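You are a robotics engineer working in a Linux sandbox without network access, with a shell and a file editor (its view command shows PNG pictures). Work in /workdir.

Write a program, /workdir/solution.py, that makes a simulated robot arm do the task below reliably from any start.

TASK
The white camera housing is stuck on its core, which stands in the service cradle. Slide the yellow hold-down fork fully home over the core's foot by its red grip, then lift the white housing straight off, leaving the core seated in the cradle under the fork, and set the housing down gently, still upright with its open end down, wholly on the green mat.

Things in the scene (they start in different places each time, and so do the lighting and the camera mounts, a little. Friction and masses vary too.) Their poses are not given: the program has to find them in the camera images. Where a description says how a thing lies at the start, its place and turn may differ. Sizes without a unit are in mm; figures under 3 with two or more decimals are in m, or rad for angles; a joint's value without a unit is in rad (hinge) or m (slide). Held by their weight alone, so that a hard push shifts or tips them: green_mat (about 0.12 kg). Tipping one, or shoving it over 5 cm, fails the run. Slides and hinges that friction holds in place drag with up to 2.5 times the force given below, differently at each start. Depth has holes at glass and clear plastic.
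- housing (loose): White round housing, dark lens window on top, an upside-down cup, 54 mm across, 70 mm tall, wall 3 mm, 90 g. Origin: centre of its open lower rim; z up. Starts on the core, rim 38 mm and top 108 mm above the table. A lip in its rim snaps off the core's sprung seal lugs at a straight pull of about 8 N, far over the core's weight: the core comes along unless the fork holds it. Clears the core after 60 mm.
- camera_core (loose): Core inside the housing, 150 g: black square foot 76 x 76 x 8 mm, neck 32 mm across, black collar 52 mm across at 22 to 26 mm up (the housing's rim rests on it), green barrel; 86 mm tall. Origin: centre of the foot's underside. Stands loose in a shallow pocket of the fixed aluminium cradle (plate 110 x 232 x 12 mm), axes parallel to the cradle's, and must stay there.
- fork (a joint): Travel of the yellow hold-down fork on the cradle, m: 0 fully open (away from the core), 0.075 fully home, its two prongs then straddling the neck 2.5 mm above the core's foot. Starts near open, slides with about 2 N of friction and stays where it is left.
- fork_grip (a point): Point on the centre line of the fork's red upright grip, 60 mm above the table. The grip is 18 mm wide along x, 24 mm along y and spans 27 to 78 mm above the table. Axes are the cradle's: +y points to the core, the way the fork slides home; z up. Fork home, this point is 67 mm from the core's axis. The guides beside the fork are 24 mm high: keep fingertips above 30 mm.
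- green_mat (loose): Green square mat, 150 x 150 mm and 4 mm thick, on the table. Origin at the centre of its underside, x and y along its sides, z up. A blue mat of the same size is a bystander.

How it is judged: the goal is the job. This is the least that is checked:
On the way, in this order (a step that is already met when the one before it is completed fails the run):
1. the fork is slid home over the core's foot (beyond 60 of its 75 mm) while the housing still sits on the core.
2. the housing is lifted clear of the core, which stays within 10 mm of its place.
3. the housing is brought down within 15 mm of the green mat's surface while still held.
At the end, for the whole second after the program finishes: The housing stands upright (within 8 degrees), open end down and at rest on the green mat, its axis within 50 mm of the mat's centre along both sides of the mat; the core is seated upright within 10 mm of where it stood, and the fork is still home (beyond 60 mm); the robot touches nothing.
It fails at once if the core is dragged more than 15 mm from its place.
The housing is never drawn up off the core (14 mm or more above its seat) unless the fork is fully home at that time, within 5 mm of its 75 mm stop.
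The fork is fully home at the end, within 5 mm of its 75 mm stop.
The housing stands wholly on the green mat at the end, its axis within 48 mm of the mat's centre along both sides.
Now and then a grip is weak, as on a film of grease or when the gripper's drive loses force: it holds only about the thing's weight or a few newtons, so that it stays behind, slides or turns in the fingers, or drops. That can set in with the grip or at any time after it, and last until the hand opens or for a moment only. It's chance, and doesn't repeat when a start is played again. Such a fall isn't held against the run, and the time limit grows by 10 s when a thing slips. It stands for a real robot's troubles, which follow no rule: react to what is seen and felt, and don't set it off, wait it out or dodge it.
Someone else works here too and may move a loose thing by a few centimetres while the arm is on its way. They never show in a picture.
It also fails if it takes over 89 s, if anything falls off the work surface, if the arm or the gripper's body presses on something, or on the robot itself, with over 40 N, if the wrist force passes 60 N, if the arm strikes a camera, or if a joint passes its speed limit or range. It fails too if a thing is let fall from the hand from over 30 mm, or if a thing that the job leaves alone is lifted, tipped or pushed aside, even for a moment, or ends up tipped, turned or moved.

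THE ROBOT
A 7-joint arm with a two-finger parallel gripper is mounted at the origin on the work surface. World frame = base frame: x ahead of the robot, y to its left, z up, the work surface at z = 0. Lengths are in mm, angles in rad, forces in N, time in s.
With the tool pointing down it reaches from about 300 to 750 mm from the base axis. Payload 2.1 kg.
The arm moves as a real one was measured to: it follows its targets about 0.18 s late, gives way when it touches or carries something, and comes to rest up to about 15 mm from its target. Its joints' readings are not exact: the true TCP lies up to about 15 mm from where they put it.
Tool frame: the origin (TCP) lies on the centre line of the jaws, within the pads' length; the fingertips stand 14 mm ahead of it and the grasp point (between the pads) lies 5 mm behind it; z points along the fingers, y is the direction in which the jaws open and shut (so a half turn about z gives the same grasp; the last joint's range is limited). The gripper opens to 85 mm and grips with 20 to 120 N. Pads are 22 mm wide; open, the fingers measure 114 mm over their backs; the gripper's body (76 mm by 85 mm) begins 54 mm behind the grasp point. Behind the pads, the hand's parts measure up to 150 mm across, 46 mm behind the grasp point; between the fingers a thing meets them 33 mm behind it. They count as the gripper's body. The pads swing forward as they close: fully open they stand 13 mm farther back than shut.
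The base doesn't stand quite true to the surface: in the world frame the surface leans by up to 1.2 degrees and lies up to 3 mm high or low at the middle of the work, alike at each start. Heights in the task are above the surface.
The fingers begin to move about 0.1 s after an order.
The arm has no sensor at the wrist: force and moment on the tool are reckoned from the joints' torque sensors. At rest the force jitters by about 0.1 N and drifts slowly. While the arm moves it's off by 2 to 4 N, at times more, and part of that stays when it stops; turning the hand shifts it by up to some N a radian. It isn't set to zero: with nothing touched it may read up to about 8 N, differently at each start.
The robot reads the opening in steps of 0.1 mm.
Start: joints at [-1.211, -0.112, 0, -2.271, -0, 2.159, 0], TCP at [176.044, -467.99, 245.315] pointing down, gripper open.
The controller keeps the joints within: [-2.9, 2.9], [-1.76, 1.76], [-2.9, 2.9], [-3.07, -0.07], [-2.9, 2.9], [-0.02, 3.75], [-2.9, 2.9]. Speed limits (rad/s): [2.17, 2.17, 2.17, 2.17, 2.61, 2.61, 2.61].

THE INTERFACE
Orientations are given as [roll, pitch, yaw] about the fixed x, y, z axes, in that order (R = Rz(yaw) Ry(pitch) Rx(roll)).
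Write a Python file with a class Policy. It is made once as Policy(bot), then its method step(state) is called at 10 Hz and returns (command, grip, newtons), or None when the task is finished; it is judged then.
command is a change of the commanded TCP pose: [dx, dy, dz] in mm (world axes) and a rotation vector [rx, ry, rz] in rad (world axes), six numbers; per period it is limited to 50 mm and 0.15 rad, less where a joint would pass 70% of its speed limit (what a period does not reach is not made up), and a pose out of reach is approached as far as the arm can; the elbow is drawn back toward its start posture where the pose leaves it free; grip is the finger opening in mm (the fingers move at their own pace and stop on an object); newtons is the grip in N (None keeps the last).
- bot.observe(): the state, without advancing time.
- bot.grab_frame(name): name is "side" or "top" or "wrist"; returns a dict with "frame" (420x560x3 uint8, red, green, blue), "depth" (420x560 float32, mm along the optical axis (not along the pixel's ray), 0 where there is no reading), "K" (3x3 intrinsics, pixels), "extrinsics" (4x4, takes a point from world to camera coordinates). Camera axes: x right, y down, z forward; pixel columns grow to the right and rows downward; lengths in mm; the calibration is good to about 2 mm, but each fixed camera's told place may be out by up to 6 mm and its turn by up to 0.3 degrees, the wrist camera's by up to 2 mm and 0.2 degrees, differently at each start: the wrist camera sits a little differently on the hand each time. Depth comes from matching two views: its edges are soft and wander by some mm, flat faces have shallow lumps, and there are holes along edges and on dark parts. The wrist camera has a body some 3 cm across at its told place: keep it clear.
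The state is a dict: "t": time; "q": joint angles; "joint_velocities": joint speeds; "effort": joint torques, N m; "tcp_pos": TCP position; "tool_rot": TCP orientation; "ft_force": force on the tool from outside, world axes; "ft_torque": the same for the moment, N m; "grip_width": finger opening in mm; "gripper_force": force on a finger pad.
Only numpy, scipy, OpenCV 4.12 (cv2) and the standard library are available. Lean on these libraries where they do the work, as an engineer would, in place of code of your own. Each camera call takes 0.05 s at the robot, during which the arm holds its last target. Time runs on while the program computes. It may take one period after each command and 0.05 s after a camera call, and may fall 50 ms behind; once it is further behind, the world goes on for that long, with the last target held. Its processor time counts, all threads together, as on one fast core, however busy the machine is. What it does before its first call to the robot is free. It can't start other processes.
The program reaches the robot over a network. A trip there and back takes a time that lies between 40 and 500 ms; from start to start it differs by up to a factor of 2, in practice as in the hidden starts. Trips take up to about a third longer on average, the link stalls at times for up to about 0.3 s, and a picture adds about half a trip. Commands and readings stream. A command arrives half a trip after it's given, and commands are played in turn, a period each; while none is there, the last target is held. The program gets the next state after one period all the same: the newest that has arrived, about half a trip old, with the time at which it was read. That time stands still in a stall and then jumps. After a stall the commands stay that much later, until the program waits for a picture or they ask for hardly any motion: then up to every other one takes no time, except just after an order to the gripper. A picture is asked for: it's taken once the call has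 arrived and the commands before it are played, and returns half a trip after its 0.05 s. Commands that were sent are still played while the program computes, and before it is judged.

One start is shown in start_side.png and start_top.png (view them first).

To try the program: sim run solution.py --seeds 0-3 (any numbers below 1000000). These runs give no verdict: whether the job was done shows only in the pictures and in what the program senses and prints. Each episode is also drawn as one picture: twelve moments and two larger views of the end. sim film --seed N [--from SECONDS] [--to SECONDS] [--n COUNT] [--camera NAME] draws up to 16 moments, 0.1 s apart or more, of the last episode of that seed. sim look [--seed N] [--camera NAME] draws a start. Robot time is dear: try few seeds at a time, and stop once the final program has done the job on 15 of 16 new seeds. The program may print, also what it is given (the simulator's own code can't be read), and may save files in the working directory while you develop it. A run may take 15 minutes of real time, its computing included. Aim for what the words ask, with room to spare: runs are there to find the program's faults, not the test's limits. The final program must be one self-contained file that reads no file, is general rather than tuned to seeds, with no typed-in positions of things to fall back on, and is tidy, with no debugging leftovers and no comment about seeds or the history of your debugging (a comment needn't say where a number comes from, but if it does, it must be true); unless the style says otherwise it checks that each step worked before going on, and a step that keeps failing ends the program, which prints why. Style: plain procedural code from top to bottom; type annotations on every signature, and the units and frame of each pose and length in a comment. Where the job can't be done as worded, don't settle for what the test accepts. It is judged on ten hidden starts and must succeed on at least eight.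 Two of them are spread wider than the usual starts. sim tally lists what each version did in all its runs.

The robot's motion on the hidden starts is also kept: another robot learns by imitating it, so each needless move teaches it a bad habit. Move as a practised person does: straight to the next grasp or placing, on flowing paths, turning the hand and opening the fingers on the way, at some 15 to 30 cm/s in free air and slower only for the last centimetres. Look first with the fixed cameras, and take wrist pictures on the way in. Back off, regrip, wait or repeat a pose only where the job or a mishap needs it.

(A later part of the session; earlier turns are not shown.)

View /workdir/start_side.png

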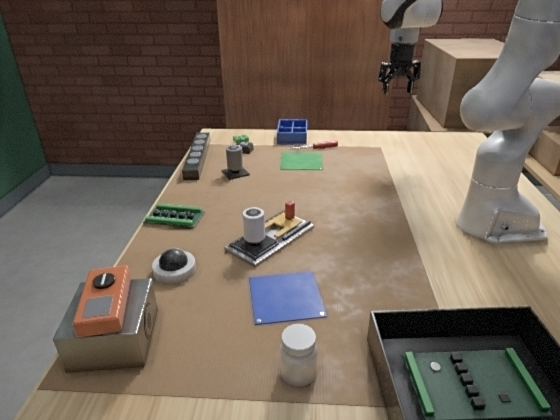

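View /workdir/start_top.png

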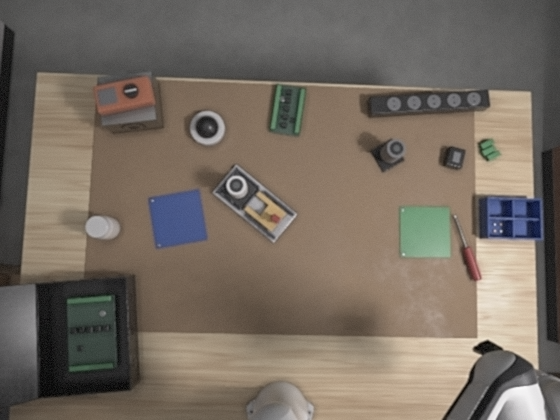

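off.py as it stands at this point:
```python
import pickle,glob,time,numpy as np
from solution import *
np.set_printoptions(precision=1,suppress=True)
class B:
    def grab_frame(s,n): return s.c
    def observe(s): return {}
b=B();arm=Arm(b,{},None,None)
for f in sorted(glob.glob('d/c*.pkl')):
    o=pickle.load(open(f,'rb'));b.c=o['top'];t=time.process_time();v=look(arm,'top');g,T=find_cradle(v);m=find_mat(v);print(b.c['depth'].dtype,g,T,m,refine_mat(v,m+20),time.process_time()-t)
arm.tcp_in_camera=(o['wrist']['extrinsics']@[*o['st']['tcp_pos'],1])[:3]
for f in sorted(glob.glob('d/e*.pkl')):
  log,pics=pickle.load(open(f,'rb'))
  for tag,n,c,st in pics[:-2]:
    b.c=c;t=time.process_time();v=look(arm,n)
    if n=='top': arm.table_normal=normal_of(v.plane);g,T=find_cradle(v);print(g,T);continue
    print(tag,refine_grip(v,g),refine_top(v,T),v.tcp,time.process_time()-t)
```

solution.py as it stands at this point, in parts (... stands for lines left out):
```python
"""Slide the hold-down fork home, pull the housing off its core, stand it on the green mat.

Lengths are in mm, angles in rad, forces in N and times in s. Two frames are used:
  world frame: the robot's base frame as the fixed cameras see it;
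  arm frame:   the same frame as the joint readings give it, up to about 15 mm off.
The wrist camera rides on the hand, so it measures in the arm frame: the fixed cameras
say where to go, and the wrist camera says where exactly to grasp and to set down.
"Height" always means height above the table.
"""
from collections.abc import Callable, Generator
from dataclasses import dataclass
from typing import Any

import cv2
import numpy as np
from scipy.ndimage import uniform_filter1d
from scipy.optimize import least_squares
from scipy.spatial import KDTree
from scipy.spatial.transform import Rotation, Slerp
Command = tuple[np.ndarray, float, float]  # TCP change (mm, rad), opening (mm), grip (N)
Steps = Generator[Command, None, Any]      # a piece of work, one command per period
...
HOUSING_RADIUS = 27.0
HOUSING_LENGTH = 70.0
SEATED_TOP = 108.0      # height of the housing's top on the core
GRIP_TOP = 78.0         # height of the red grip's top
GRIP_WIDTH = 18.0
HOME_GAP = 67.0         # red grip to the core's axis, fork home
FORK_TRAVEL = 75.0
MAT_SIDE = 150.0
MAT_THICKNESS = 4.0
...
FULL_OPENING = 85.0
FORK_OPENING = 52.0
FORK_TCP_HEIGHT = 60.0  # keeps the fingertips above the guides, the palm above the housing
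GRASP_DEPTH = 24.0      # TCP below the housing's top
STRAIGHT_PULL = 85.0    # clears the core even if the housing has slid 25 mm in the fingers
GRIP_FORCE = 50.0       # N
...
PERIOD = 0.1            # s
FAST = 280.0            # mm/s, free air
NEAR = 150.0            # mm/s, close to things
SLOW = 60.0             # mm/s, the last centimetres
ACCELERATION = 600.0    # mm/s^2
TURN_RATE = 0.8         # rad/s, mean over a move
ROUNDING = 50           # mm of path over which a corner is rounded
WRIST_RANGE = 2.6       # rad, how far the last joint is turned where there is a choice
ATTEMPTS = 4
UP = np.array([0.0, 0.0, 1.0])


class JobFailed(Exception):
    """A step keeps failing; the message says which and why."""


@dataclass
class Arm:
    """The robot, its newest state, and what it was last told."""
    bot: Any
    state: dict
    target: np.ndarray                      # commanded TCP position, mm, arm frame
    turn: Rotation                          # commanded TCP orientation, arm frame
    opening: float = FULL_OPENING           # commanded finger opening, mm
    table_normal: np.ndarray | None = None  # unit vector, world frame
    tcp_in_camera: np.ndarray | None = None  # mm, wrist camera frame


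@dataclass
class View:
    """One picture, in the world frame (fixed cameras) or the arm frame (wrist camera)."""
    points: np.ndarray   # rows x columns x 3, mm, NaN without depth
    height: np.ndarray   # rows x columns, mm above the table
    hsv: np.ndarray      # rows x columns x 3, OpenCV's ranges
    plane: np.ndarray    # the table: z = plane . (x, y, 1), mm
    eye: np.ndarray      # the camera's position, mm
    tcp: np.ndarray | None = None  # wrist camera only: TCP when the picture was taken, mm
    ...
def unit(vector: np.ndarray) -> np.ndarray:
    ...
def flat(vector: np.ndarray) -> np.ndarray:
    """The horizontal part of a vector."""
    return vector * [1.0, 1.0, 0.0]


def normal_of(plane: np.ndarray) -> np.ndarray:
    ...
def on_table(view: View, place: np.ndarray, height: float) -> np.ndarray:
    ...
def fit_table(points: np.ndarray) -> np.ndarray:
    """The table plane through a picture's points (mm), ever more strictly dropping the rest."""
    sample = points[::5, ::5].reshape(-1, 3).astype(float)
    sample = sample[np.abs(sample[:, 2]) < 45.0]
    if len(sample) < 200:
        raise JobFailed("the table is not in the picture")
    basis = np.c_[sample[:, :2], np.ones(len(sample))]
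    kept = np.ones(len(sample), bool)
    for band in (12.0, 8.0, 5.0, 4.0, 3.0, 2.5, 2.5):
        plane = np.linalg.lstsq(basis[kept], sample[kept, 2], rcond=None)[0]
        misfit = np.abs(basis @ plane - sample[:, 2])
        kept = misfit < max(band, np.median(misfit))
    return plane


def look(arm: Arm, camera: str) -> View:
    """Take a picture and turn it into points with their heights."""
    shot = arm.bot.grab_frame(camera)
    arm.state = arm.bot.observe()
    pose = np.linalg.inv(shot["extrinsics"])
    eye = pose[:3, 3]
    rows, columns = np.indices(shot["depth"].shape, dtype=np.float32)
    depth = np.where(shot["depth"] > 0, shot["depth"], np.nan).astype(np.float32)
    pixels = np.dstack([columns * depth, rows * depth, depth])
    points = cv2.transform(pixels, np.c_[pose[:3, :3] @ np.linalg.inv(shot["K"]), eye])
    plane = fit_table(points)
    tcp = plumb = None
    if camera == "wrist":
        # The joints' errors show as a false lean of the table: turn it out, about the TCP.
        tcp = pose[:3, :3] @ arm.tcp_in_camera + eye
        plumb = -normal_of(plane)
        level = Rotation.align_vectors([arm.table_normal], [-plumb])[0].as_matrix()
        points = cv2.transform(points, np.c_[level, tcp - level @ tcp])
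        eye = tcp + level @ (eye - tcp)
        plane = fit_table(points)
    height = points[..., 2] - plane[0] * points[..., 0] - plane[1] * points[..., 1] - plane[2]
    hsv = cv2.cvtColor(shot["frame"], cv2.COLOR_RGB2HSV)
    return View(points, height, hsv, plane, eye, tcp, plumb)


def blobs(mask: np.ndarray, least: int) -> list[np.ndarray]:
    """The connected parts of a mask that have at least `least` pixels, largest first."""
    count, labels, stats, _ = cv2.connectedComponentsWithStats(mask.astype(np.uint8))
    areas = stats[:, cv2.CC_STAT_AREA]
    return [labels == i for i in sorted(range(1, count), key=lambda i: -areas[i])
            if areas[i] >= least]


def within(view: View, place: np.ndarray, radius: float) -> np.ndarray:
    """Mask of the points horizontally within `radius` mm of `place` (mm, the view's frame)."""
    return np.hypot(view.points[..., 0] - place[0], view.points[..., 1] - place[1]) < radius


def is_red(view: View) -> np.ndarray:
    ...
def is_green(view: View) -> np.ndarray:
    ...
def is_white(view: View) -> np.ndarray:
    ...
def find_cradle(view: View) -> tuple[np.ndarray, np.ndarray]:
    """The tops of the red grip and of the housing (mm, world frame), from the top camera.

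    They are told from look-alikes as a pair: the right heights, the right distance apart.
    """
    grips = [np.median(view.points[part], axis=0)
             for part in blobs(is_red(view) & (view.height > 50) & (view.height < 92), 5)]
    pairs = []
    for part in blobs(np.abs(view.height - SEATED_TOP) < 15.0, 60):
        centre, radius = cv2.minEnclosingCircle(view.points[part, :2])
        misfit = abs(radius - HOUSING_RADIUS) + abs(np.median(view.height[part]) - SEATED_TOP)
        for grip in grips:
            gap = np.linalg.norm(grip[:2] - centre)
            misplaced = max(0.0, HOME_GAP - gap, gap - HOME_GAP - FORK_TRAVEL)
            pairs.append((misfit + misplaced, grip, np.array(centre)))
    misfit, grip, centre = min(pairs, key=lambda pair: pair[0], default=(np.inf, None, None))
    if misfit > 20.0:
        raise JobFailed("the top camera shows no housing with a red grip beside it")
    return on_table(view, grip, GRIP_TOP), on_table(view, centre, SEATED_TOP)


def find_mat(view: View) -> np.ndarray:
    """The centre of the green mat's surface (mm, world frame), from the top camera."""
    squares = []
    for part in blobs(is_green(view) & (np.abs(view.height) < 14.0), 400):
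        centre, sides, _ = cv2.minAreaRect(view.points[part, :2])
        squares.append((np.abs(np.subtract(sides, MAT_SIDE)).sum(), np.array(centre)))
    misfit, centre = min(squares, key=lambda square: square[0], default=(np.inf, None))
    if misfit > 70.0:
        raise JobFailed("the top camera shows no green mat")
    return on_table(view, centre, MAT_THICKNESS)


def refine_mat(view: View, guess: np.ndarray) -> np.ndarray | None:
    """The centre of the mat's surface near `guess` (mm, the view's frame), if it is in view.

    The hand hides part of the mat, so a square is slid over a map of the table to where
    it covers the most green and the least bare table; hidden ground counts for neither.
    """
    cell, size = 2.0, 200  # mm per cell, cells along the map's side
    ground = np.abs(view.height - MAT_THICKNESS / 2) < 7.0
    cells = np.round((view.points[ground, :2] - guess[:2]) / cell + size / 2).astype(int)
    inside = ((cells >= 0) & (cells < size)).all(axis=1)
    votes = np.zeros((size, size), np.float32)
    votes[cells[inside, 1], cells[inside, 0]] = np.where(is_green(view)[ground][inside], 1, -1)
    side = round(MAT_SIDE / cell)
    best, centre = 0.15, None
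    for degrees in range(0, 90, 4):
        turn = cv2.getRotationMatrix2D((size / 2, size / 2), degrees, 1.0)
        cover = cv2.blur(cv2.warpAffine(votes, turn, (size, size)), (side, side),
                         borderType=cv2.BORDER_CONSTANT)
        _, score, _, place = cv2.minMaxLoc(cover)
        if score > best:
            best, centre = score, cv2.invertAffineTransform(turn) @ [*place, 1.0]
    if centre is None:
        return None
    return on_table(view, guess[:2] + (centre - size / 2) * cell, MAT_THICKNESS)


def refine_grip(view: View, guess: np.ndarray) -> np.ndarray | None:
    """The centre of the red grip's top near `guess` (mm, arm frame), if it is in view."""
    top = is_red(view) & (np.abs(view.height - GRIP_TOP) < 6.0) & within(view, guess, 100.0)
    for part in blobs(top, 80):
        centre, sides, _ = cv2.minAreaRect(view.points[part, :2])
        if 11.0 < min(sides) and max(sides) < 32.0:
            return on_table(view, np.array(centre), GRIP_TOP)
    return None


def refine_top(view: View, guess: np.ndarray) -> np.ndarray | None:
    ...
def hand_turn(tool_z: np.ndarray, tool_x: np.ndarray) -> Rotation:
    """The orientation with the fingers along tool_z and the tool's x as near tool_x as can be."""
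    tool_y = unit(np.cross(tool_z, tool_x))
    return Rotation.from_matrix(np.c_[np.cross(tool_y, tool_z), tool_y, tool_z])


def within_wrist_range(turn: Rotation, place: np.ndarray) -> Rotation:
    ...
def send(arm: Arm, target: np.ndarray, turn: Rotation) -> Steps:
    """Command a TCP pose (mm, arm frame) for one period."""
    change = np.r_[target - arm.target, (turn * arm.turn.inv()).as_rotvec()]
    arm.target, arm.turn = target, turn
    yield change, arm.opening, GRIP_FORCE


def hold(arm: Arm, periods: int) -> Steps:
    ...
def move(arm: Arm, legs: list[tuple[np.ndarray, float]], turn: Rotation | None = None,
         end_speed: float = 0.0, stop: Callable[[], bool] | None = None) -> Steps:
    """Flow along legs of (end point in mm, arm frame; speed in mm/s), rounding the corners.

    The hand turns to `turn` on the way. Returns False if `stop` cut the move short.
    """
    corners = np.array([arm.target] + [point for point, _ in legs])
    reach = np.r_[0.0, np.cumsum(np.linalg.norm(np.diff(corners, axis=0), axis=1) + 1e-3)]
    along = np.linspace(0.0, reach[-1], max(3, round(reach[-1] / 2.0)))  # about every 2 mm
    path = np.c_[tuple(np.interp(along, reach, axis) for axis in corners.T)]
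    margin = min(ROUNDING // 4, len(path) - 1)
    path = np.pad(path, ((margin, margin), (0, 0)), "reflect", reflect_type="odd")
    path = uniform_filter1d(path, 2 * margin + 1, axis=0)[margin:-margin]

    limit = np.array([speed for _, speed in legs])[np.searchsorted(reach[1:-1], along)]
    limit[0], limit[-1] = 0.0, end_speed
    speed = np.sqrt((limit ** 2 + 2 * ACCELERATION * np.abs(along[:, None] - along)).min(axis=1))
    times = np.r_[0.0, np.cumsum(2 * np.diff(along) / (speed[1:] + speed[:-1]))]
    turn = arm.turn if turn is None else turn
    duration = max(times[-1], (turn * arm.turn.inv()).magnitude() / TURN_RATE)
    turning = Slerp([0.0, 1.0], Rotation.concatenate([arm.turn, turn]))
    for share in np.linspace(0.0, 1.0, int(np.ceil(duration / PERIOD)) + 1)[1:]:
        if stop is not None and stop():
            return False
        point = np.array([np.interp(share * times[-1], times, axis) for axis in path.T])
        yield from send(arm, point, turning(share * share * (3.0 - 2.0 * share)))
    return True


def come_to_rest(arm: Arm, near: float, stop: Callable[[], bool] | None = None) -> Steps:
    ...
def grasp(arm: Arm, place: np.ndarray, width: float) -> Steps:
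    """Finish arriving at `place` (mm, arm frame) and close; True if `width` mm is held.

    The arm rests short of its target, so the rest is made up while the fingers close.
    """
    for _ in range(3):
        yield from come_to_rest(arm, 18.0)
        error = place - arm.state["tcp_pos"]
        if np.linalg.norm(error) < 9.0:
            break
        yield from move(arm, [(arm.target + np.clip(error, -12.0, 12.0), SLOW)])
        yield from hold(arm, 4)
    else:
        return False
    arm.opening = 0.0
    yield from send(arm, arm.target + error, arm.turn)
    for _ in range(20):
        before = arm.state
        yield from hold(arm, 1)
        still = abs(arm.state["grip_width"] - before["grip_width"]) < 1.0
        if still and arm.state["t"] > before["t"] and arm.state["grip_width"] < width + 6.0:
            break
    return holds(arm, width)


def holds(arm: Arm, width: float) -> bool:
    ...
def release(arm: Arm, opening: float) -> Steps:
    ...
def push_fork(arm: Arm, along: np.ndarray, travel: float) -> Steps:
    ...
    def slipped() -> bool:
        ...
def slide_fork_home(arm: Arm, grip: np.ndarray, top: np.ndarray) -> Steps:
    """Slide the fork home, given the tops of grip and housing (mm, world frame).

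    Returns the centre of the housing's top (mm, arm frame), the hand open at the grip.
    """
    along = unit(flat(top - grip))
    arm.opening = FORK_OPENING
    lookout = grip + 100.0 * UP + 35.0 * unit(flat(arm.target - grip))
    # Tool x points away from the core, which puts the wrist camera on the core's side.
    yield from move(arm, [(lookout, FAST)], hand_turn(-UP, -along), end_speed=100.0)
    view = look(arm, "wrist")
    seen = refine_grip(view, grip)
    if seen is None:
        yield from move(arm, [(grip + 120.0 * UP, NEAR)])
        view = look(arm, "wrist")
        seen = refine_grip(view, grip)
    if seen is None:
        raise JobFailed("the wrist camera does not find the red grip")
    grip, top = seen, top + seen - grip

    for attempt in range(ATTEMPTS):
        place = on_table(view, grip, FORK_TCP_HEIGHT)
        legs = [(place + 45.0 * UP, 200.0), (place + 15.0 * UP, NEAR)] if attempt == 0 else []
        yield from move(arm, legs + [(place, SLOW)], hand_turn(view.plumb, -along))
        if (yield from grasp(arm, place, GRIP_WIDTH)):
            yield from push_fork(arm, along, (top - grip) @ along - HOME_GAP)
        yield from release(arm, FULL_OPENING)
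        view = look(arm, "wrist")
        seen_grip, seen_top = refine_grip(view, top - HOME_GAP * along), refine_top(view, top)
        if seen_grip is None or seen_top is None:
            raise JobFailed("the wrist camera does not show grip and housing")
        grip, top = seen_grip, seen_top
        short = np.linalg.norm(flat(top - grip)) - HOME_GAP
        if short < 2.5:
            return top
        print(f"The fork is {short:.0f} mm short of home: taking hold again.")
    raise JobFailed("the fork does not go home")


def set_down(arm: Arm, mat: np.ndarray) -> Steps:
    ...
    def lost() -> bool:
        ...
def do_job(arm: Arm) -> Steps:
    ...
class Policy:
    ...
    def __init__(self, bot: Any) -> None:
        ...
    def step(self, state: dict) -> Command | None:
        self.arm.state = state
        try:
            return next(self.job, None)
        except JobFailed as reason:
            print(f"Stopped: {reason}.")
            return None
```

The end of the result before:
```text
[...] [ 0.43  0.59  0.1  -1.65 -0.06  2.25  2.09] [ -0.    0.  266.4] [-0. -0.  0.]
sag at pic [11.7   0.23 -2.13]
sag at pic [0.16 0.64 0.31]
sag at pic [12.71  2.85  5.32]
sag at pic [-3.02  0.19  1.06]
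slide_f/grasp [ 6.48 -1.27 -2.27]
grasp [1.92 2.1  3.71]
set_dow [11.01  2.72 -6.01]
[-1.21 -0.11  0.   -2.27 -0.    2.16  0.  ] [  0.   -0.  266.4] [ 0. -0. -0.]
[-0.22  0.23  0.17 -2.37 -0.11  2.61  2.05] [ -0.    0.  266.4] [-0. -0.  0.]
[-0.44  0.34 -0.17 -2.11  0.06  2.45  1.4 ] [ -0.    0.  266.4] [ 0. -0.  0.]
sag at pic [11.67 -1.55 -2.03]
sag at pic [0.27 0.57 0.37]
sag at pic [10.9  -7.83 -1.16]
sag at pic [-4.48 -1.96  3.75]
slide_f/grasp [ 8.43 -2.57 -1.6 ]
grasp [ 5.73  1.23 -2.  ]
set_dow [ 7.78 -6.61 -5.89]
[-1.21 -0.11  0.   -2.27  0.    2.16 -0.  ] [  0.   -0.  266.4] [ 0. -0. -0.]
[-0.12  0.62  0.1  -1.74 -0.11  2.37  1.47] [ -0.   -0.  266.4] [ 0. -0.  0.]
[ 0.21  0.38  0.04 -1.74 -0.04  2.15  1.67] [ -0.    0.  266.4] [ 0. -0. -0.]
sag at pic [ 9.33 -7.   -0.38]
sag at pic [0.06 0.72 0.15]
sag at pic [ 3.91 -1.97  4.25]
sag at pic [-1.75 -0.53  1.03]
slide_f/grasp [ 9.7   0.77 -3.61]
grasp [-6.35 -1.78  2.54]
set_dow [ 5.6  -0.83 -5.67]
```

```bash
cd /workdir; cp solution.py v1.py; cat > solution.py <<'E'
"""Slide the hold-down fork home, pull the housing off its core, stand it on the green mat.

Lengths are in mm, angles in rad, forces in N and times in s. Two frames are used:
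  world frame: the robot's base frame as the fixed cameras see it;
  arm frame:   the same frame as the joint readings give it, up to about 15 mm off.
The wrist camera rides on the hand, so it measures in the arm frame: the fixed cameras
say where to go, and the wrist camera says where exactly to grasp and to set down.
"Height" always means height above the table.
"""
from collections.abc import Callable, Generator
from dataclasses import dataclass
from typing import Any

import cv2
import numpy as np
from scipy.ndimage import uniform_filter1d
from scipy.optimize import least_squares
from scipy.spatial import KDTree
from scipy.spatial.transform import Rotation, Slerp

Command = tuple[np.ndarray, float, float]  # TCP change (mm, rad), opening (mm), grip (N)
Steps = Generator[Command, None, Any]      # a piece of work, one command per period
Pose = tuple[np.ndarray, Rotation]         # TCP position (mm) and orientation, arm frame

# The things, mm.
HOUSING_RADIUS = 27.0
HOUSING_LENGTH = 70.0
SEATED_TOP = 108.0      # height of the housing's top on the core
GRIP_TOP = 78.0         # height of the red grip's top
GRIP_WIDTH = 18.0
HOME_GAP = 67.0         # red grip to the core's axis, fork home
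FORK_TRAVEL = 75.0
MAT_SIDE = 150.0
MAT_THICKNESS = 4.0

# The hand, mm.
FULL_OPENING = 85.0
FORK_OPENING = 60.0
FORK_TCP_HEIGHT = 60.0  # keeps the fingertips above the guides, the palm above the housing
GRASP_DEPTH = 24.0      # TCP below the housing's top
PALM_ROOM = 30.0        # how far behind the TCP a held thing may reach
CARRY_ROOM = 40.0       # under the housing, enough even if it has slid down in the fingers
GRIP_FORCE = 50.0       # N
HAND_BALLS = np.array([  # the open hand as balls: x, y, z in the tool frame, and radius
    [0, 48, -3, 14], [0, -48, -3, 14], [0, 50, -24, 16], [0, -50, -24, 16],
    [0, 55, -52, 24], [0, -55, -52, 24], [0, 0, -95, 48], [0, 0, -140, 48],
    [-70, 19, -128, 25], [0, 0, -210, 65]], float)

# The arm: per link its length and offset (mm) and twist (rad), modified Denavit-Hartenberg.
LINKS = np.array([[0, 333, 0], [0, 0, -1], [0, 316, 1], [82.5, 0, 1], [-82.5, 384, -1],
                  [0, 0, 1], [88, 266.4, 1]]) * [1.0, 1.0, np.pi / 2]
JOINT_LOW = np.array([-2.9, -1.76, -2.9, -3.07, -2.9, -0.02, -2.9])
JOINT_HIGH = np.array([2.9, 1.76, 2.9, -0.07, 2.9, 3.75, 2.9])

# Motion.
PERIOD = 0.1            # s
FAST = 280.0            # mm/s, free air
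NEAR = 150.0            # mm/s, close to things
SLOW = 60.0             # mm/s, the last centimetres
ACCELERATION = 600.0    # mm/s^2
TURN_RATE = 0.7         # rad/s, mean over a move
ROUNDING = 24.0         # mm before and after a corner over which it is rounded
ATTEMPTS = 4
UP = np.array([0.0, 0.0, 1.0])


class JobFailed(Exception):
    """A step keeps failing; the message says which and why."""


@dataclass
class Arm:
    """The robot, its newest state, and what it was last told."""
    bot: Any
    state: dict
    target: np.ndarray                       # commanded TCP position, mm, arm frame
    turn: Rotation                           # commanded TCP orientation, arm frame
    posture: np.ndarray                      # joint angles at the start, rad
    opening: float = FULL_OPENING            # commanded finger opening, mm
    table_normal: np.ndarray | None = None   # unit vector, world frame
    tcp_in_camera: np.ndarray | None = None  # mm, wrist camera frame


@dataclass
class View:
    """One picture, in the world frame (fixed cameras) or the arm frame (wrist camera)."""
    points: np.ndarray        # rows x columns x 3, mm, NaN without depth
    height: np.ndarray        # rows x columns, mm above the table
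    hsv: np.ndarray           # rows x columns x 3, OpenCV's ranges
    plane: np.ndarray         # the table: z = plane . (x, y, 1), mm
    eye: np.ndarray           # the camera's position, mm
    tcp: np.ndarray | None    # wrist camera only: the TCP when the picture was taken, mm
    plumb: np.ndarray | None  # wrist camera only: the tool z that is square to the table


@dataclass
class Housing:
    """Where the housing is, in the frame of the view it was found in."""
    centre: np.ndarray  # halfway along its axis, mm
    axis: np.ndarray    # unit vector from the open end to the top


# ---------------------------------------------------------------- seeing

def unit(vector: np.ndarray) -> np.ndarray:
    return vector / np.linalg.norm(vector)


def flat(vector: np.ndarray) -> np.ndarray:
    """The horizontal part of a vector."""
    return vector * [1.0, 1.0, 0.0]


def swing(start: np.ndarray, end: np.ndarray) -> Rotation:
    """The shortest rotation that takes one direction into another."""
    return Rotation.align_vectors([end], [start])[0]


def normal_of(plane: np.ndarray) -> np.ndarray:
    return unit(np.array([-plane[0], -plane[1], 1.0]))


def on_table(view: View, place: np.ndarray, height: float) -> np.ndarray:
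    """The point `height` mm over the table at place's x and y (mm, the view's frame)."""
    return np.array([place[0], place[1], view.plane @ [place[0], place[1], 1.0] + height])


def fit_table(points: np.ndarray) -> np.ndarray:
    """The table plane through a picture's points (mm), ever more strictly dropping the rest."""
    sample = points[::8, ::8].reshape(-1, 3).astype(float)
    sample = sample[np.abs(sample[:, 2]) < 45.0]
    if len(sample) < 100:
        raise JobFailed("the table is not in the picture")
    basis = np.c_[sample[:, :2], np.ones(len(sample))]
    kept = np.ones(len(sample), bool)
    for band in (12.0, 8.0, 5.0, 4.0, 3.0, 2.5, 2.5):
        plane = np.linalg.lstsq(basis[kept], sample[kept, 2], rcond=None)[0]
        misfit = np.abs(basis @ plane - sample[:, 2])
        kept = misfit < max(band, np.median(misfit))
    return plane


def look(arm: Arm, camera: str) -> View:
    """Take a picture and turn it into points with their heights."""
    shot = arm.bot.grab_frame(camera)
    arm.state = arm.bot.observe()
    pose = np.linalg.inv(shot["extrinsics"])
    eye = pose[:3, 3]
    rows, columns = np.indices(shot["depth"].shape, dtype=np.float32)
    depth = np.where(shot["depth"] > 0, shot["depth"], np.nan).astype(np.float32)
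    points = cv2.transform(cv2.merge([columns * depth, rows * depth, depth]),
                           np.c_[pose[:3, :3] @ np.linalg.inv(shot["K"]), eye])
    plane = fit_table(points)
    tcp = plumb = None
    if camera == "wrist":
        # The joints' errors show as a false lean of the table: turn it out, about the TCP.
        tcp = pose[:3, :3] @ arm.tcp_in_camera + eye
        plumb = -normal_of(plane)
        level = swing(-plumb, arm.table_normal).as_matrix()
        points = cv2.transform(points, np.c_[level, tcp - level @ tcp])
        eye = tcp + level @ (eye - tcp)
        plane = fit_table(points)
    height = cv2.transform(points, np.array([[-plane[0], -plane[1], 1.0, -plane[2]]]))
    hsv = cv2.cvtColor(shot["frame"], cv2.COLOR_RGB2HSV)
    return View(points, height, hsv, plane, eye, tcp, plumb)


def blobs(mask: np.ndarray, least: int) -> list[np.ndarray]:
    """The connected parts of a mask that have at least `least` pixels, largest first."""
    _, labels, stats, _ = cv2.connectedComponentsWithStats(mask.astype(np.uint8))
    areas = stats[1:, cv2.CC_STAT_AREA]
    return [labels == i + 1 for i in np.argsort(-areas) if areas[i] >= least]


def within(view: View, place: np.ndarray, radius: float) -> np.ndarray:
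    """Mask of the points horizontally within `radius` mm of `place` (mm, the view's frame)."""
    x, y = np.float32(place[:2])
    return (view.points[..., 0] - x) ** 2 + (view.points[..., 1] - y) ** 2 < radius ** 2


def between(view: View, low: float, high: float) -> np.ndarray:
    """Mask of the points from `low` to `high` mm above the table."""
    return (view.height > low) & (view.height < high)


def is_red(view: View) -> np.ndarray:
    hue, saturation, value = cv2.split(view.hsv)
    return ((hue < 9) | (hue > 168)) & (saturation > 70) & (value > 45)


def is_green(view: View) -> np.ndarray:
    hue, saturation, value = cv2.split(view.hsv)
    return (hue > 42) & (hue < 92) & (saturation > 30) & (value > 30)


def is_white(view: View) -> np.ndarray:
    _, saturation, value = cv2.split(view.hsv)
    return (saturation < 75) & (value > 90)


def find_cradle(view: View) -> tuple[np.ndarray, np.ndarray]:
    """The tops of the red grip and of the housing (mm, world frame), from the top camera.

    They are told from look-alikes as a pair: the right heights, the right distance apart.
    """
    grips = [np.median(view.points[part], axis=0)
             for part in blobs(is_red(view) & between(view, 50.0, 92.0), 5)]
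    pairs = []
    for part in blobs(between(view, SEATED_TOP - 15.0, SEATED_TOP + 15.0), 60):
        centre, radius = cv2.minEnclosingCircle(view.points[part, :2])
        misfit = abs(radius - HOUSING_RADIUS) + abs(np.median(view.height[part]) - SEATED_TOP)
        for grip in grips:
            gap = np.linalg.norm(grip[:2] - centre)
            misplaced = max(0.0, HOME_GAP - gap, gap - HOME_GAP - FORK_TRAVEL)
            pairs.append((misfit + misplaced, grip, np.array(centre)))
    misfit, grip, centre = min(pairs, key=lambda pair: pair[0], default=(np.inf, None, None))
    if misfit > 20.0:
        raise JobFailed("the top camera shows no housing with a red grip beside it")
    return on_table(view, grip, GRIP_TOP), on_table(view, centre, SEATED_TOP)


def find_mat(view: View) -> np.ndarray:
    """The centre of the green mat's surface (mm, world frame), from the top camera."""
    squares = []
    for part in blobs(is_green(view) & between(view, -10.0, 14.0), 400):
        centre, sides, _ = cv2.minAreaRect(view.points[part, :2])
        squares.append((np.abs(np.subtract(sides, MAT_SIDE)).sum(), np.array(centre)))
    misfit, centre = min(squares, key=lambda square: square[0], default=(np.inf, None))
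    if misfit > 70.0:
        raise JobFailed("the top camera shows no green mat")
    return on_table(view, centre, MAT_THICKNESS)


def refine_mat(view: View, guess: np.ndarray) -> np.ndarray | None:
    """The centre of the mat's surface near `guess` (mm, the view's frame), if it is in view.

    The hand hides part of the mat, so a square is slid over a map of the table to where
    it covers the most green and the least bare table; hidden ground counts for neither.
    """
    cell, size = 2.0, 200  # mm per cell, cells along the map's side
    ground = between(view, -5.0, 9.0) & within(view, guess, cell * (size / 2 - 1))
    cells = np.round((view.points[ground, :2] - guess[:2]) / cell + size / 2).astype(int)
    votes = np.zeros((size, size), np.float32)
    votes[cells[:, 1], cells[:, 0]] = np.where(is_green(view)[ground], 1.0, -1.0)
    side = round(MAT_SIDE / cell)
    best, centre = 0.15, None
    for degrees in range(0, 90, 4):
        turn = cv2.getRotationMatrix2D((size / 2, size / 2), degrees, 1.0)
        cover = cv2.blur(cv2.warpAffine(votes, turn, (size, size)), (side, side),
                         borderType=cv2.BORDER_CONSTANT)
        _, score, _, place = cv2.minMaxLoc(cover)
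        if score > best:
            best, centre = score, cv2.invertAffineTransform(turn) @ [*place, 1.0]
    if centre is None:
        return None
    return on_table(view, guess[:2] + (centre - size / 2) * cell, MAT_THICKNESS)


def refine_grip(view: View, guess: np.ndarray) -> np.ndarray | None:
    """The centre of the red grip's top near `guess` (mm, arm frame), if it is in view."""
    face = is_red(view) & between(view, GRIP_TOP - 6.0, GRIP_TOP + 6.0) & within(view, guess, 100.0)
    for part in blobs(face, 80):
        centre, sides, _ = cv2.minAreaRect(view.points[part, :2])
        if min(sides) > 13.0 and 19.0 < max(sides) < 32.0:
            return on_table(view, np.array(centre), GRIP_TOP)
    return None


def refine_top(view: View, guess: np.ndarray) -> np.ndarray | None:
    """The centre of the seated housing's top near `guess` (mm, arm frame), if it is in view."""
    face = between(view, SEATED_TOP - 4.0, SEATED_TOP + 6.0) & within(view, guess, 50.0)
    for part in blobs(face & is_white(view), 300):
        centre, radius = cv2.minEnclosingCircle(view.points[part, :2])
        if abs(radius - HOUSING_RADIUS) < 3.0:
            return on_table(view, np.array(centre), SEATED_TOP)
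    return None


def distance_to(housing: Housing, points: np.ndarray) -> np.ndarray:
    """How far each point lies outside the housing's hull, mm; negative inside."""
    along = (points - housing.centre) @ housing.axis
    radial = np.linalg.norm(points - housing.centre - np.outer(along, housing.axis), axis=1)
    side, end = radial - HOUSING_RADIUS, np.abs(along) - HOUSING_LENGTH / 2
    return np.hypot(np.maximum(side, 0), np.maximum(end, 0)) + np.minimum(np.maximum(side, end), 0)


def fit_housing(points: np.ndarray, guesses: list[Housing]) -> Housing | None:
    """The housing whose hull runs through the points (mm), fitted from the best guess."""
    if len(points) < 60:
        return None
    points = points[::max(1, len(points) // 300)].astype(float)

    def misfit(values: np.ndarray) -> np.ndarray:
        return np.r_[distance_to(Housing(values[:3], unit(values[3:])), points),
                     np.linalg.norm(values[3:]) - HOUSING_RADIUS]

    best = min((least_squares(misfit, np.r_[guess.centre, HOUSING_RADIUS * guess.axis],
                              loss="cauchy", f_scale=1.5, max_nfev=25, ftol=1e-3)
                for guess in guesses), key=lambda fit: fit.cost)
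    if np.percentile(np.abs(best.fun), 70) > 3.5:
        return None
    return Housing(best.x[:3], unit(best.x[3:]))


def find_held_housing(view: View, guess: Housing) -> Housing | None:
    """The housing in the fingers (arm frame), which may have slid or turned from `guess`."""
    points = view.points[is_white(view) & within(view, guess.centre, 60.0) & (view.height > 12.0)]
    return fit_housing(points[distance_to(guess, points) < 30.0],
                       [guess, Housing(guess.centre - 18.0 * UP, guess.axis)])


def find_free_housing(view: View, bystanders: KDTree) -> Housing | None:
    """The housing wherever it stands or lies (the view's frame), its axis either way round.

    `bystanders` holds the x and y (mm, world frame) of the other tall things.
    """
    white = is_white(view) & between(view, 30.0, 175.0)
    for part in blobs(white, 60)[:8]:
        if np.median(bystanders.query(view.points[part, :2][::10])[0]) < 12.0:
            continue
        middle = np.median(view.points[part], axis=0)
        points = view.points[white & within(view, middle, 60.0)]
        if min(cv2.minAreaRect(points[:, :2].copy())[1]) < 25.0:
            continue
        crown = np.r_[points[:, :2].mean(axis=0), np.percentile(points[:, 2], 95)]
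        guesses = [Housing(crown - HOUSING_LENGTH / 2 * UP, UP)]
        guesses += [Housing(crown - HOUSING_RADIUS * UP, np.array([np.cos(a), np.sin(a), 0.0]))
                    for a in np.arange(4) * np.pi / 4]
        housing = fit_housing(points, guesses)
        if housing is not None:
            return housing
    return None


def tell_ends(view: View, housing: Housing) -> Housing | None:
    """The housing with its axis the right way round, or None if neither end is in view.

    Sight stops at the closed end's face and goes on through the open one.
    """
    facing = housing.axis * np.sign((view.eye - housing.centre) @ housing.axis)
    face = housing.centre + HOUSING_LENGTH / 2 * facing
    if unit(view.eye - face) @ facing < 0.2:
        return None
    rays = view.points[within(view, face, 120.0)] - view.eye
    rays = rays[rays @ facing < 0.0]
    share = ((face - view.eye) @ facing) / (rays @ facing)
    through = np.linalg.norm(view.eye + share[:, None] * rays - face, axis=1) < 16.0
    beyond = ((1.0 - share) * np.linalg.norm(rays, axis=1))[through]  # mm past the face
    beyond = beyond[beyond > -25.0]
    if len(beyond) < 25:
        return None
    return Housing(housing.centre, facing if np.median(beyond) < 12.0 else -facing)


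def solid_things(view: View, mask: np.ndarray) -> np.ndarray:
    """Points (mm, the view's frame) on the masked things and in the room beneath them."""
    tops, heights = view.points[mask][::5], view.height[mask][::5]
    return np.vstack([tops - np.outer(share * heights, UP) for share in (0.0, 0.25, 0.5)])


# ---------------------------------------------------------------- planning

def hand_turn(tool_z: np.ndarray, tool_x: np.ndarray) -> Rotation:
    """The orientation with the fingers along tool_z and the tool's x as near tool_x as can be."""
    tool_y = unit(np.cross(tool_z, tool_x))
    return Rotation.from_matrix(np.c_[np.cross(tool_y, tool_z), tool_y, tool_z])


def joint_frames(angles: np.ndarray) -> np.ndarray:
    """The seven joints' frames (4 x 4, mm, arm frame); the last one is the tool frame."""
    links = np.tile(np.eye(4), (7, 1, 1))
    length, offset, twist = LINKS.T
    links[:, :3, :3] = Rotation.from_euler("XZ", np.c_[twist, angles]).as_matrix()
    links[:, :3, 3] = np.c_[length, -offset * np.sin(twist), offset * np.cos(twist)]
    for joint in range(1, 7):
        links[joint] = links[joint - 1] @ links[joint]
    return links


def can_reach(arm: Arm, pose: Pose) -> bool:
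    """Whether the arm gets from where it is straight to `pose` without nearing a joint limit."""
    angles = np.array(arm.state["q"])
    for _ in range(60):
        frames = joint_frames(angles)
        tcp, axes = frames[-1, :3, 3], frames[:, :3, 2]
        error = np.r_[(pose[0] - tcp) / 300.0,
                      (pose[1] * Rotation.from_matrix(frames[-1, :3, :3]).inv()).as_rotvec()]
        if np.linalg.norm(error) < 0.02:
            return True
        jacobian = np.c_[np.cross(axes, tcp - frames[:, :3, 3]) / 300.0, axes].T
        elbow = 0.05 * (arm.posture - angles)
        stride = error * min(1.0, 0.15 / np.linalg.norm(error))
        angles += elbow + np.linalg.pinv(jacobian, 0.03) @ (stride - jacobian @ elbow)
        if (angles < JOINT_LOW + 0.15).any() or (angles > JOINT_HIGH - 0.15).any():
            return False
    return False


def choose_pose(arm: Arm, poses: list[Pose], obstacles: np.ndarray) -> Pose:
    """The reachable pose that keeps the hand clearest of the obstacles (mm) and turns it least."""
    tree = KDTree(obstacles)

    def cost(pose: Pose) -> float:
        gaps = tree.query(pose[0] + pose[1].apply(HAND_BALLS[:, :3]), distance_upper_bound=80.0)[0]
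        overlap = np.maximum(HAND_BALLS[:, 3] - gaps, 0.0).sum()
        return overlap / 5.0 + (pose[1] * arm.turn.inv()).magnitude()

    for pose in sorted(poses, key=cost):
        if can_reach(arm, pose):
            return pose
    raise JobFailed("the arm cannot reach the pose that the housing needs")


def yaws() -> Rotation:
    """Turns about the vertical, all the way round."""
    return Rotation.from_rotvec(np.outer(np.arange(24) * np.pi / 12, UP))


def grasps_on(arm: Arm, housing: Housing) -> list[Pose]:
    """The ways to take the housing across its diameter, near its top.

    A lying one is taken aslant, so that the hand is still above it once it is stood up.
    """
    if housing.axis[2] > 0.7:
        turns = [hand_turn(-housing.axis, tool_x)
                 for tool_x in yaws().apply(arm.turn.apply([1.0, 0.0, 0.0]))]
    else:
        jaws = unit(np.cross(housing.axis, UP))
        slants = Rotation.from_rotvec(np.outer(np.radians([48.0, 60.0]), jaws))
        turns = [hand_turn(tool_z, np.cross(side * jaws, tool_z))
                 for tool_z in slants.apply(-housing.axis) for side in (1.0, -1.0)]
    waist = housing.centre + (HOUSING_LENGTH / 2 - GRASP_DEPTH) * housing.axis
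    poses = []
    for turn in turns:
        tool_z = turn.apply(UP)
        behind = (GRASP_DEPTH * abs(tool_z @ housing.axis)
                  + HOUSING_RADIUS * np.linalg.norm(np.cross(tool_z, housing.axis)))
        poses.append((waist - max(0.0, behind - PALM_ROOM) * tool_z, turn))
    return poses


# ---------------------------------------------------------------- moving

def send(arm: Arm, target: np.ndarray, turn: Rotation) -> Steps:
    """Command a TCP pose (mm, arm frame) for one period."""
    change = np.r_[target - arm.target, (turn * arm.turn.inv()).as_rotvec()]
    arm.target, arm.turn = target, turn
    yield change, arm.opening, GRIP_FORCE


def hold(arm: Arm, periods: int) -> Steps:
    for _ in range(periods):
        yield from send(arm, arm.target, arm.turn)


def move(arm: Arm, legs: list[tuple[np.ndarray, float]], turn: Rotation | None = None,
         turn_legs: tuple[int, int] | None = None, end_speed: float = 0.0,
         stop: Callable[[], bool] | None = None) -> Steps:
    """Flow along legs of (end point in mm, arm frame; speed in mm/s), rounding the corners.

    The hand turns to `turn` over the range `turn_legs` of the legs, by default over all.
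    Returns False if `stop` cut the move short.
    """
    corners = np.array([arm.target] + [point for point, _ in legs])
    reach = np.r_[0.0, np.cumsum(np.linalg.norm(np.diff(corners, axis=0), axis=1) + 1e-3)]
    along = np.linspace(0.0, reach[-1], max(3, round(reach[-1] / 2.0)))  # about every 2 mm
    path = np.column_stack([np.interp(along, reach, axis) for axis in corners.T])
    margin = min(round(ROUNDING / 2.0), len(path) - 1)
    path = np.pad(path, ((margin, margin), (0, 0)), "reflect", reflect_type="odd")
    path = uniform_filter1d(path, 2 * margin + 1, axis=0)[margin:-margin]

    turn = arm.turn if turn is None else turn
    turning = Slerp([0.0, 1.0], Rotation.concatenate([arm.turn, turn]))
    turn_time = (turn * arm.turn.inv()).magnitude() / TURN_RATE + 1e-6
    turn_span = reach[list(turn_legs or (0, len(legs)))]

    limit = np.array([speed for _, speed in legs])[np.searchsorted(reach[1:-1], along)]
    during = (along >= turn_span[0]) & (along <= turn_span[1])
    limit[during] = np.minimum(limit[during], np.ptp(turn_span) / turn_time)
    limit[0], limit[-1] = 0.0, min(end_speed, limit[-1])
    speed = np.sqrt((limit ** 2 + 2 * ACCELERATION * np.abs(along[:, None] - along)).min(axis=1))
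    times = np.r_[0.0, np.cumsum(2 * np.diff(along) / (speed[1:] + speed[:-1]))]

    for time in np.linspace(0.0, times[-1], int(np.ceil(times[-1] / PERIOD)) + 1)[1:]:
        if stop is not None and stop():
            return False
        point = np.array([np.interp(time, times, axis) for axis in path.T])
        share = np.interp(time, np.interp(turn_span, along, times), [0.0, 1.0])
        yield from send(arm, point, turning(np.sin(share * np.pi / 2) ** 2))
    return True


def shortfall(arm: Arm) -> np.ndarray:
    """How far to aim past a place (mm, arm frame), judged by how short the arm now rests."""
    return np.clip(0.75 * flat(arm.target - arm.state["tcp_pos"]), -9.0, 9.0)


def come_to_rest(arm: Arm) -> Steps:
    """Hold until the readings show the TCP slow and near its target, for 1.5 s at most."""
    for _ in range(15):
        before = arm.state
        yield from hold(arm, 1)
        moved = np.linalg.norm(arm.state["tcp_pos"] - before["tcp_pos"])
        if (moved < 35.0 * (arm.state["t"] - before["t"])
                and np.linalg.norm(arm.state["tcp_pos"] - arm.target) < 18.0):
            return


def holds(arm: Arm, width: float) -> bool:
    """Whether the fingers are stopped by something about `width` mm across."""
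    return abs(arm.state["grip_width"] - width) < 7.0


def grasp(arm: Arm, place: np.ndarray, width: float) -> Steps:
    """Finish arriving at `place` (mm, arm frame) and close; True if `width` mm is held.

    The arm rests a little off its target; that is made up while the fingers close.
    """
    yield from come_to_rest(arm)
    error = place - arm.state["tcp_pos"]
    if np.linalg.norm(error) > 20.0:
        return False
    yield from send(arm, arm.target + error / 2, arm.turn)
    arm.opening = 0.0
    yield from send(arm, arm.target + error / 2, arm.turn)
    for _ in range(20):
        before = arm.state
        yield from hold(arm, 1)
        squeezing = arm.state["gripper_force"] > GRIP_FORCE / 2
        stopped = (abs(arm.state["grip_width"] - before["grip_width"])
                   < 10.0 * (arm.state["t"] - before["t"]))
        if (squeezing or stopped) and arm.state["grip_width"] < width + 6.0:
            break
    return holds(arm, width)


def release(arm: Arm) -> Steps:
    """Open the hand where it stands, taking the push off first so that it does not spring."""
    rest = arm.state["tcp_pos"]
    yield from send(arm, (arm.target + rest) / 2, arm.turn)
    arm.opening = FULL_OPENING
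    yield from send(arm, rest, arm.turn)
    yield from hold(arm, 2)


# ---------------------------------------------------------------- the fork

def spot_grip(arm: Arm, guess: np.ndarray) -> Steps:
    """A wrist view and the red grip's top in it (mm, arm frame), from above `guess` if need be."""
    view = look(arm, "wrist")
    grip = refine_grip(view, guess)
    if grip is None:
        yield from move(arm, [(guess + 60.0 * UP, NEAR)])
        view = look(arm, "wrist")
        grip = refine_grip(view, guess)
    if grip is None:
        raise JobFailed("the wrist camera does not find the red grip")
    return view, grip


def push_fork(arm: Arm, along: np.ndarray, travel: float) -> Steps:
    """Push the held grip `travel` mm along the unit vector `along` (arm frame), onto its stop."""
    start = arm.state["tcp_pos"]

    def slipped() -> bool:
        return not holds(arm, GRIP_WIDTH)

    # The arm is soft: its target has to lead by enough to beat the fork's friction.
    yield from move(arm, [(start + (travel + 10.0) * along, 110.0)], end_speed=30.0, stop=slipped)
    for _ in range(16):
        before = arm.state
        if slipped():
            break
        yield from send(arm, arm.target + 1.5 * along, arm.turn)
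        left = travel - (arm.state["tcp_pos"] - start) @ along
        advance = (arm.state["tcp_pos"] - before["tcp_pos"]) @ along
        if left < -6.0 or (left < 5.0 and advance < 4.0 * (arm.state["t"] - before["t"])):
            break


def slide_fork_home(arm: Arm, grip: np.ndarray, top: np.ndarray) -> Steps:
    """Slide the fork home, given the tops of the red grip and the housing (mm, world frame).

    Returns the centre of the housing's top (mm, arm frame), with the hand open at the grip.
    """
    arm.opening = FORK_OPENING
    lookout = grip + 100.0 * UP + 35.0 * unit(flat(arm.target - grip))
    # Tool x points away from the core, which puts the wrist camera on the core's side.
    yield from move(arm, [(lookout, FAST)], hand_turn(-UP, grip - top), end_speed=100.0)
    view, seen = yield from spot_grip(arm, grip)
    grip, top = seen, top + seen - grip

    for _ in range(ATTEMPTS):
        along = unit(flat(top - grip))
        place = on_table(view, grip, FORK_TCP_HEIGHT)
        aim = place + shortfall(arm)
        above = [(aim + rise * UP, speed) for rise, speed in ((45.0, 200.0), (15.0, NEAR))
                 if arm.target[2] > aim[2] + rise + 10.0]
        yield from move(arm, above + [(aim, SLOW)], hand_turn(view.plumb, -along))
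        if (yield from grasp(arm, place, GRIP_WIDTH)):
            yield from push_fork(arm, along, (top - grip) @ along - HOME_GAP)
        yield from release(arm)

        view, grip = yield from spot_grip(arm, grip)
        seen = refine_top(view, top)
        top = top if seen is None else seen
        short = np.linalg.norm(flat(top - grip)) - HOME_GAP
        if seen is not None and short < 2.5:
            return top
        print(f"The fork is not seen home ({short:.0f} mm to go): taking hold of it again.")
    raise JobFailed("the fork does not go home")


# ---------------------------------------------------------------- the housing

def carry(arm: Arm, housing: Housing, mat: np.ndarray, obstacles: np.ndarray) -> Steps:
    """Lift the held housing (arm frame) straight up and bring it upright over the mat.

    `mat` and `obstacles` are in mm, world frame. Returns where the housing should then be,
    relative to the TCP, or None if it left the fingers.
    """
    start, force = arm.state["tcp_pos"], arm.state["ft_force"]
    upright = swing(housing.axis, arm.table_normal)
    hover = mat + (HOUSING_LENGTH / 2 + 50.0) * UP  # the housing's centre
    poses = [(hover - turn.apply(housing.centre - start) - 50.0 * UP, turn * arm.turn)
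             for turn in yaws() * upright]
    landing, turn = choose_pose(arm, poses, obstacles)
    end = landing + 50.0 * UP

    route = KDTree(np.linspace(housing.centre[:2], mat[:2], 20))
    below = obstacles[route.query(obstacles[:, :2], distance_upper_bound=60.0)[0] < 60.0]
    rim = max(below[:, 2].max(initial=mat[2]), housing.centre[2] - HOUSING_LENGTH / 2) + CARRY_ROOM
    rise = max(rim + HOUSING_LENGTH / 2 - housing.centre[2], end[2] - start[2])
    apex = start + rise * arm.table_normal
    crest = flat(end) + apex[2] * UP
    crest += (apex - crest) * min(0.5, 60.0 / np.linalg.norm(apex - crest))

    def trouble() -> bool:
        caught = np.linalg.norm(arm.state["ft_force"] - force) > 30.0
        return caught or not holds(arm, 2 * HOUSING_RADIUS)

    legs = [(start + 25.0 * arm.table_normal, SLOW), (apex, NEAR), (crest, FAST), (end, 200.0)]
    if not (yield from move(arm, legs, turn, turn_legs=(2, 4), end_speed=60.0, stop=trouble)):
        return None
    return hover - end


def set_down(arm: Arm, offset: np.ndarray, mat: np.ndarray) -> Steps:
    """Lower the housing, held `offset` mm from the TCP, onto the mat (mm, world frame).

    Returns whether it was still in the fingers when it came to stand.
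    """
    view = look(arm, "wrist")
    if not holds(arm, 2 * HOUSING_RADIUS):
        return False
    expected = Housing(view.tcp + offset, arm.table_normal)
    housing = find_held_housing(view, expected) or expected
    seen = refine_mat(view, mat)
    mat = on_table(view, mat, MAT_THICKNESS) if seen is None else seen
    upright = swing(housing.axis, arm.table_normal)
    place = mat + HOUSING_LENGTH / 2 * UP - upright.apply(housing.centre - view.tcp)
    aim = place + shortfall(arm)
    force = arm.state["ft_force"]

    def ended() -> bool:
        pressing = arm.state["ft_force"][2] - force[2] > 7.0
        return pressing or not holds(arm, 2 * HOUSING_RADIUS)

    yield from move(arm, [(aim + 12.0 * UP, NEAR), (aim - 3.0 * UP, 35.0)], upright * arm.turn,
                    turn_legs=(0, 1), end_speed=15.0, stop=ended)
    for _ in range(30):
        before = arm.state
        if ended():
            break
        yield from send(arm, arm.target - 0.8 * UP, arm.turn)
        sunk = before["tcp_pos"][2] - arm.state["tcp_pos"][2]
        if arm.state["tcp_pos"][2] < place[2] + 4.0 and sunk < 2.0 * (arm.state["t"] - before["t"]):
            break
    return holds(arm, 2 * HOUSING_RADIUS)


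def let_go_and_withdraw(arm: Arm) -> Steps:
    """Open the hand and draw it straight back off the housing."""
    yield from release(arm)
    yield from hold(arm, 1)
    yield from move(arm, [(arm.target - 75.0 * arm.turn.apply(UP), NEAR)])


def stands_on_mat(view: View, mat: np.ndarray, bystanders: KDTree) -> bool:
    """Whether a wrist view shows the housing upright, well inside the mat (mm, world frame)."""
    housing = find_free_housing(view, bystanders)
    housing = None if housing is None else tell_ends(view, housing)
    if housing is None:
        return False
    seen = refine_mat(view, mat)
    offset = housing.centre - (mat if seen is None else seen)
    return housing.axis[2] > 0.99 and np.linalg.norm(flat(offset)) < 40.0


def search_housing(arm: Arm, bystanders: KDTree) -> Steps:
    """Find the housing after a mishap: returns a wrist view, and the housing (arm frame) in it."""
    arm.opening = FULL_OPENING
    tool_x = flat(arm.turn.apply([1.0, 0.0, 0.0]))
    yield from move(arm, [(flat(arm.target) + max(arm.target[2], 180.0) * UP, NEAR)],
                    hand_turn(-UP, tool_x))
    yield from come_to_rest(arm)
    for _ in range(ATTEMPTS):
        view = look(arm, "wrist")
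        rough = find_free_housing(view, bystanders)
        housing = None if rough is None else tell_ends(view, rough)
        if housing is not None and np.linalg.norm(flat(housing.centre - view.tcp)) < 130.0:
            return view, housing
        for camera in ("side", "top"):
            rough = rough or find_free_housing(look(arm, camera), bystanders)
        if rough is None:
            # The hand itself may be hiding it.
            yield from move(arm, [(arm.target - 90.0 * tool_x + 40.0 * UP, NEAR)])
            continue
        # A lying housing is looked at from beyond one end, to see which end that is.
        lying = abs(rough.axis[2]) < 0.7
        headings = [unit(flat(rough.axis)), -unit(flat(rough.axis))] if lying else [tool_x]
        lookouts = [(rough.centre + 115.0 * UP - 55.0 * lying * heading, hand_turn(-UP, heading))
                    for heading in headings]
        place, turn = choose_pose(arm, lookouts, view.points[between(view, 110.0, 140.0)])
        yield from move(arm, [(flat(place) + arm.target[2] * UP, FAST), (place, NEAR)], turn)
        yield from come_to_rest(arm)
    raise JobFailed("the housing left the fingers and cannot be found")


def approach_again(arm: Arm, view: View, housing: Housing) -> Steps:
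    """Bring the open hand round the housing found in `view`; returns the grasp's place (mm)."""
    if housing.axis[2] < -0.7:
        raise JobFailed("the housing has landed upside down")
    others = between(view, 10.0, 125.0)
    others[others] = distance_to(housing, view.points[others]) > 14.0
    place, turn = choose_pose(arm, grasps_on(arm, housing), solid_things(view, others))
    tool_z = turn.apply(UP)
    yield from move(arm, [(place - 85.0 * tool_z, NEAR), (place - 30.0 * tool_z, NEAR),
                          (place, SLOW)], turn, turn_legs=(0, 1))
    return place


# ---------------------------------------------------------------- the job

def do_job(arm: Arm) -> Steps:
    overview = look(arm, "top")
    arm.table_normal = normal_of(overview.plane)
    arm.tcp_in_camera = (arm.bot.grab_frame("wrist")["extrinsics"] @ [*arm.target, 1.0])[:3]
    grip, top = find_cradle(overview)
    mat = find_mat(overview)
    obstacles = solid_things(overview, between(overview, 15.0, 200.0))
    others = between(overview, 35.0, 200.0) & ~within(overview, (grip + top) / 2, 115.0)
    bystanders = KDTree(overview.points[others, :2])

    top = yield from slide_fork_home(arm, grip, top)

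    # The open fingers go straight from the red grip to either side of the housing.
    housing = Housing(top - HOUSING_LENGTH / 2 * arm.table_normal, arm.table_normal)
    place = top - GRASP_DEPTH * UP
    yield from move(arm, [(place - 35.0 * unit(flat(place - arm.target)), NEAR), (place, 100.0)])

    for attempt in range(ATTEMPTS):
        if attempt > 0:
            print("The housing is not standing on the mat: looking for it to take it again.")
            view, housing = yield from search_housing(arm, bystanders)
            place = yield from approach_again(arm, view, housing)
        if not (yield from grasp(arm, place, 2 * HOUSING_RADIUS)):
            yield from let_go_and_withdraw(arm)
            continue
        offset = yield from carry(arm, housing, mat, obstacles)
        if offset is None:
            if holds(arm, 2 * HOUSING_RADIUS):
                yield from move(arm, [(arm.state["tcp_pos"], FAST)])
                raise JobFailed("the housing is caught on something")
            continue
        if (yield from set_down(arm, offset, mat)):
            yield from let_go_and_withdraw(arm)
            if stands_on_mat(look(arm, "wrist"), mat, bystanders):
                print("Done: the housing stands on the green mat.")
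                return
    raise JobFailed("the housing could not be brought to stand on the mat")


class Policy:
    """Plays the job, one command per period."""

    def __init__(self, bot: Any) -> None:
        cv2.setNumThreads(1)
        state = bot.observe()
        self.arm = Arm(bot, state, np.array(state["tcp_pos"]),
                       Rotation.from_euler("xyz", state["tool_rot"]), np.array(state["q"]))
        self.job = do_job(self.arm)

    def step(self, state: dict) -> Command | None:
        self.arm.state = state
        try:
            return next(self.job, None)
        except JobFailed as reason:
            print(f"Stopped: {reason}.")
            return None
E
cat > off.py <<'E'
import pickle,glob,time,numpy as np
from solution import *
np.set_printoptions(precision=3,suppress=True)
cv2.setNumThreads(1)
class B:
    def grab_frame(s,n): return s.c
    def observe(s): return s.st
def T(f,*a):
    t=time.process_time();r=f(*a);print('   ',f.__name__,f'{(time.process_time()-t)*1000:.0f}ms',r if f.__name__ not in('look','solid_things') else '');return r
for f in sorted(glob.glob('d/r*.pkl')):
    log,pics=pickle.load(open(f,'rb'));b=B();st=log[0][1]
    arm=Arm(b,st,st['tcp_pos'],Rotation.from_euler('xyz',st['tool_rot']),st['q'])
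    def L(i):
        n,b.c,b.st=pics[i];return T(look,arm,n)
    o=L(0);arm.table_normal=normal_of(o.plane);arm.tcp_in_camera=(pics[1][1]['extrinsics']@[*arm.target,1])[:3]
    grip,top=T(find_cradle,o);mat=T(find_mat,o);obs=T(solid_things,o,between(o,15,200));print(len(obs))
    by=KDTree(o.points[between(o,35,200)&~within(o,(grip+top)/2,115),:2])
    T(refine_grip,L(2),grip);v=L(3);T(refine_grip,v,grip);T(refine_top,v,top);T(find_free_housing,v,by)
    arm.turn=Rotation.from_euler('xyz',b.st['tool_rot']);arm.target=b.st['tcp_pos']
    g=carry(arm,Housing(arm.target-11*UP,UP),mat,obs);T(next,g)
    v=L(4);h=T(find_held_housing,v,Housing(v.tcp-11*UP,arm.table_normal));print(h.centre-v.tcp,np.degrees(swing(h.axis,arm.table_normal).as_rotvec()));T(refine_mat,v,mat)
    v=L(5);h=T(find_free_housing,v,by);T(tell_ends,v,h);T(stands_on_mat,v,mat,by)
E
python3 off.py
```

```text
    look 33ms 
    find_cradle 26ms (array([497.818,  -8.33 ,  83.454]), array([496.046, 124.293, 115.703]))
    find_mat 6ms [605.597 338.273  15.528]
    solid_things 4ms 
16332
    look 28ms 
    refine_grip 6ms [498.885 -16.417  84.198]
    look 27ms 
    refine_grip 6ms [501.605  55.269  85.62 ]
    refine_top 58ms [502.236 121.816 116.751]
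    find_free_housing 156ms Housing(centre=array([502.893, 123.884,  81.107]), axis=array([-0.001, -0.009,  1.   ]))
Traceback (most recent call last):
  File "/workdir/off.py", line 20, in <module>
    g=carry(arm,Housing(arm.target-11*UP,UP),mat,obs);T(next,g)
                                                      ~^^^^^^^^
  File "/workdir/off.py", line 9, in T
    t=time.process_time();r=f(*a);print('   ',f.__name__,f'{(time.process_time()-t)*1000:.0f}ms',r if f.__name__ not in('look','solid_things') else '');return r
                            ~^^^^
StopIteration
```

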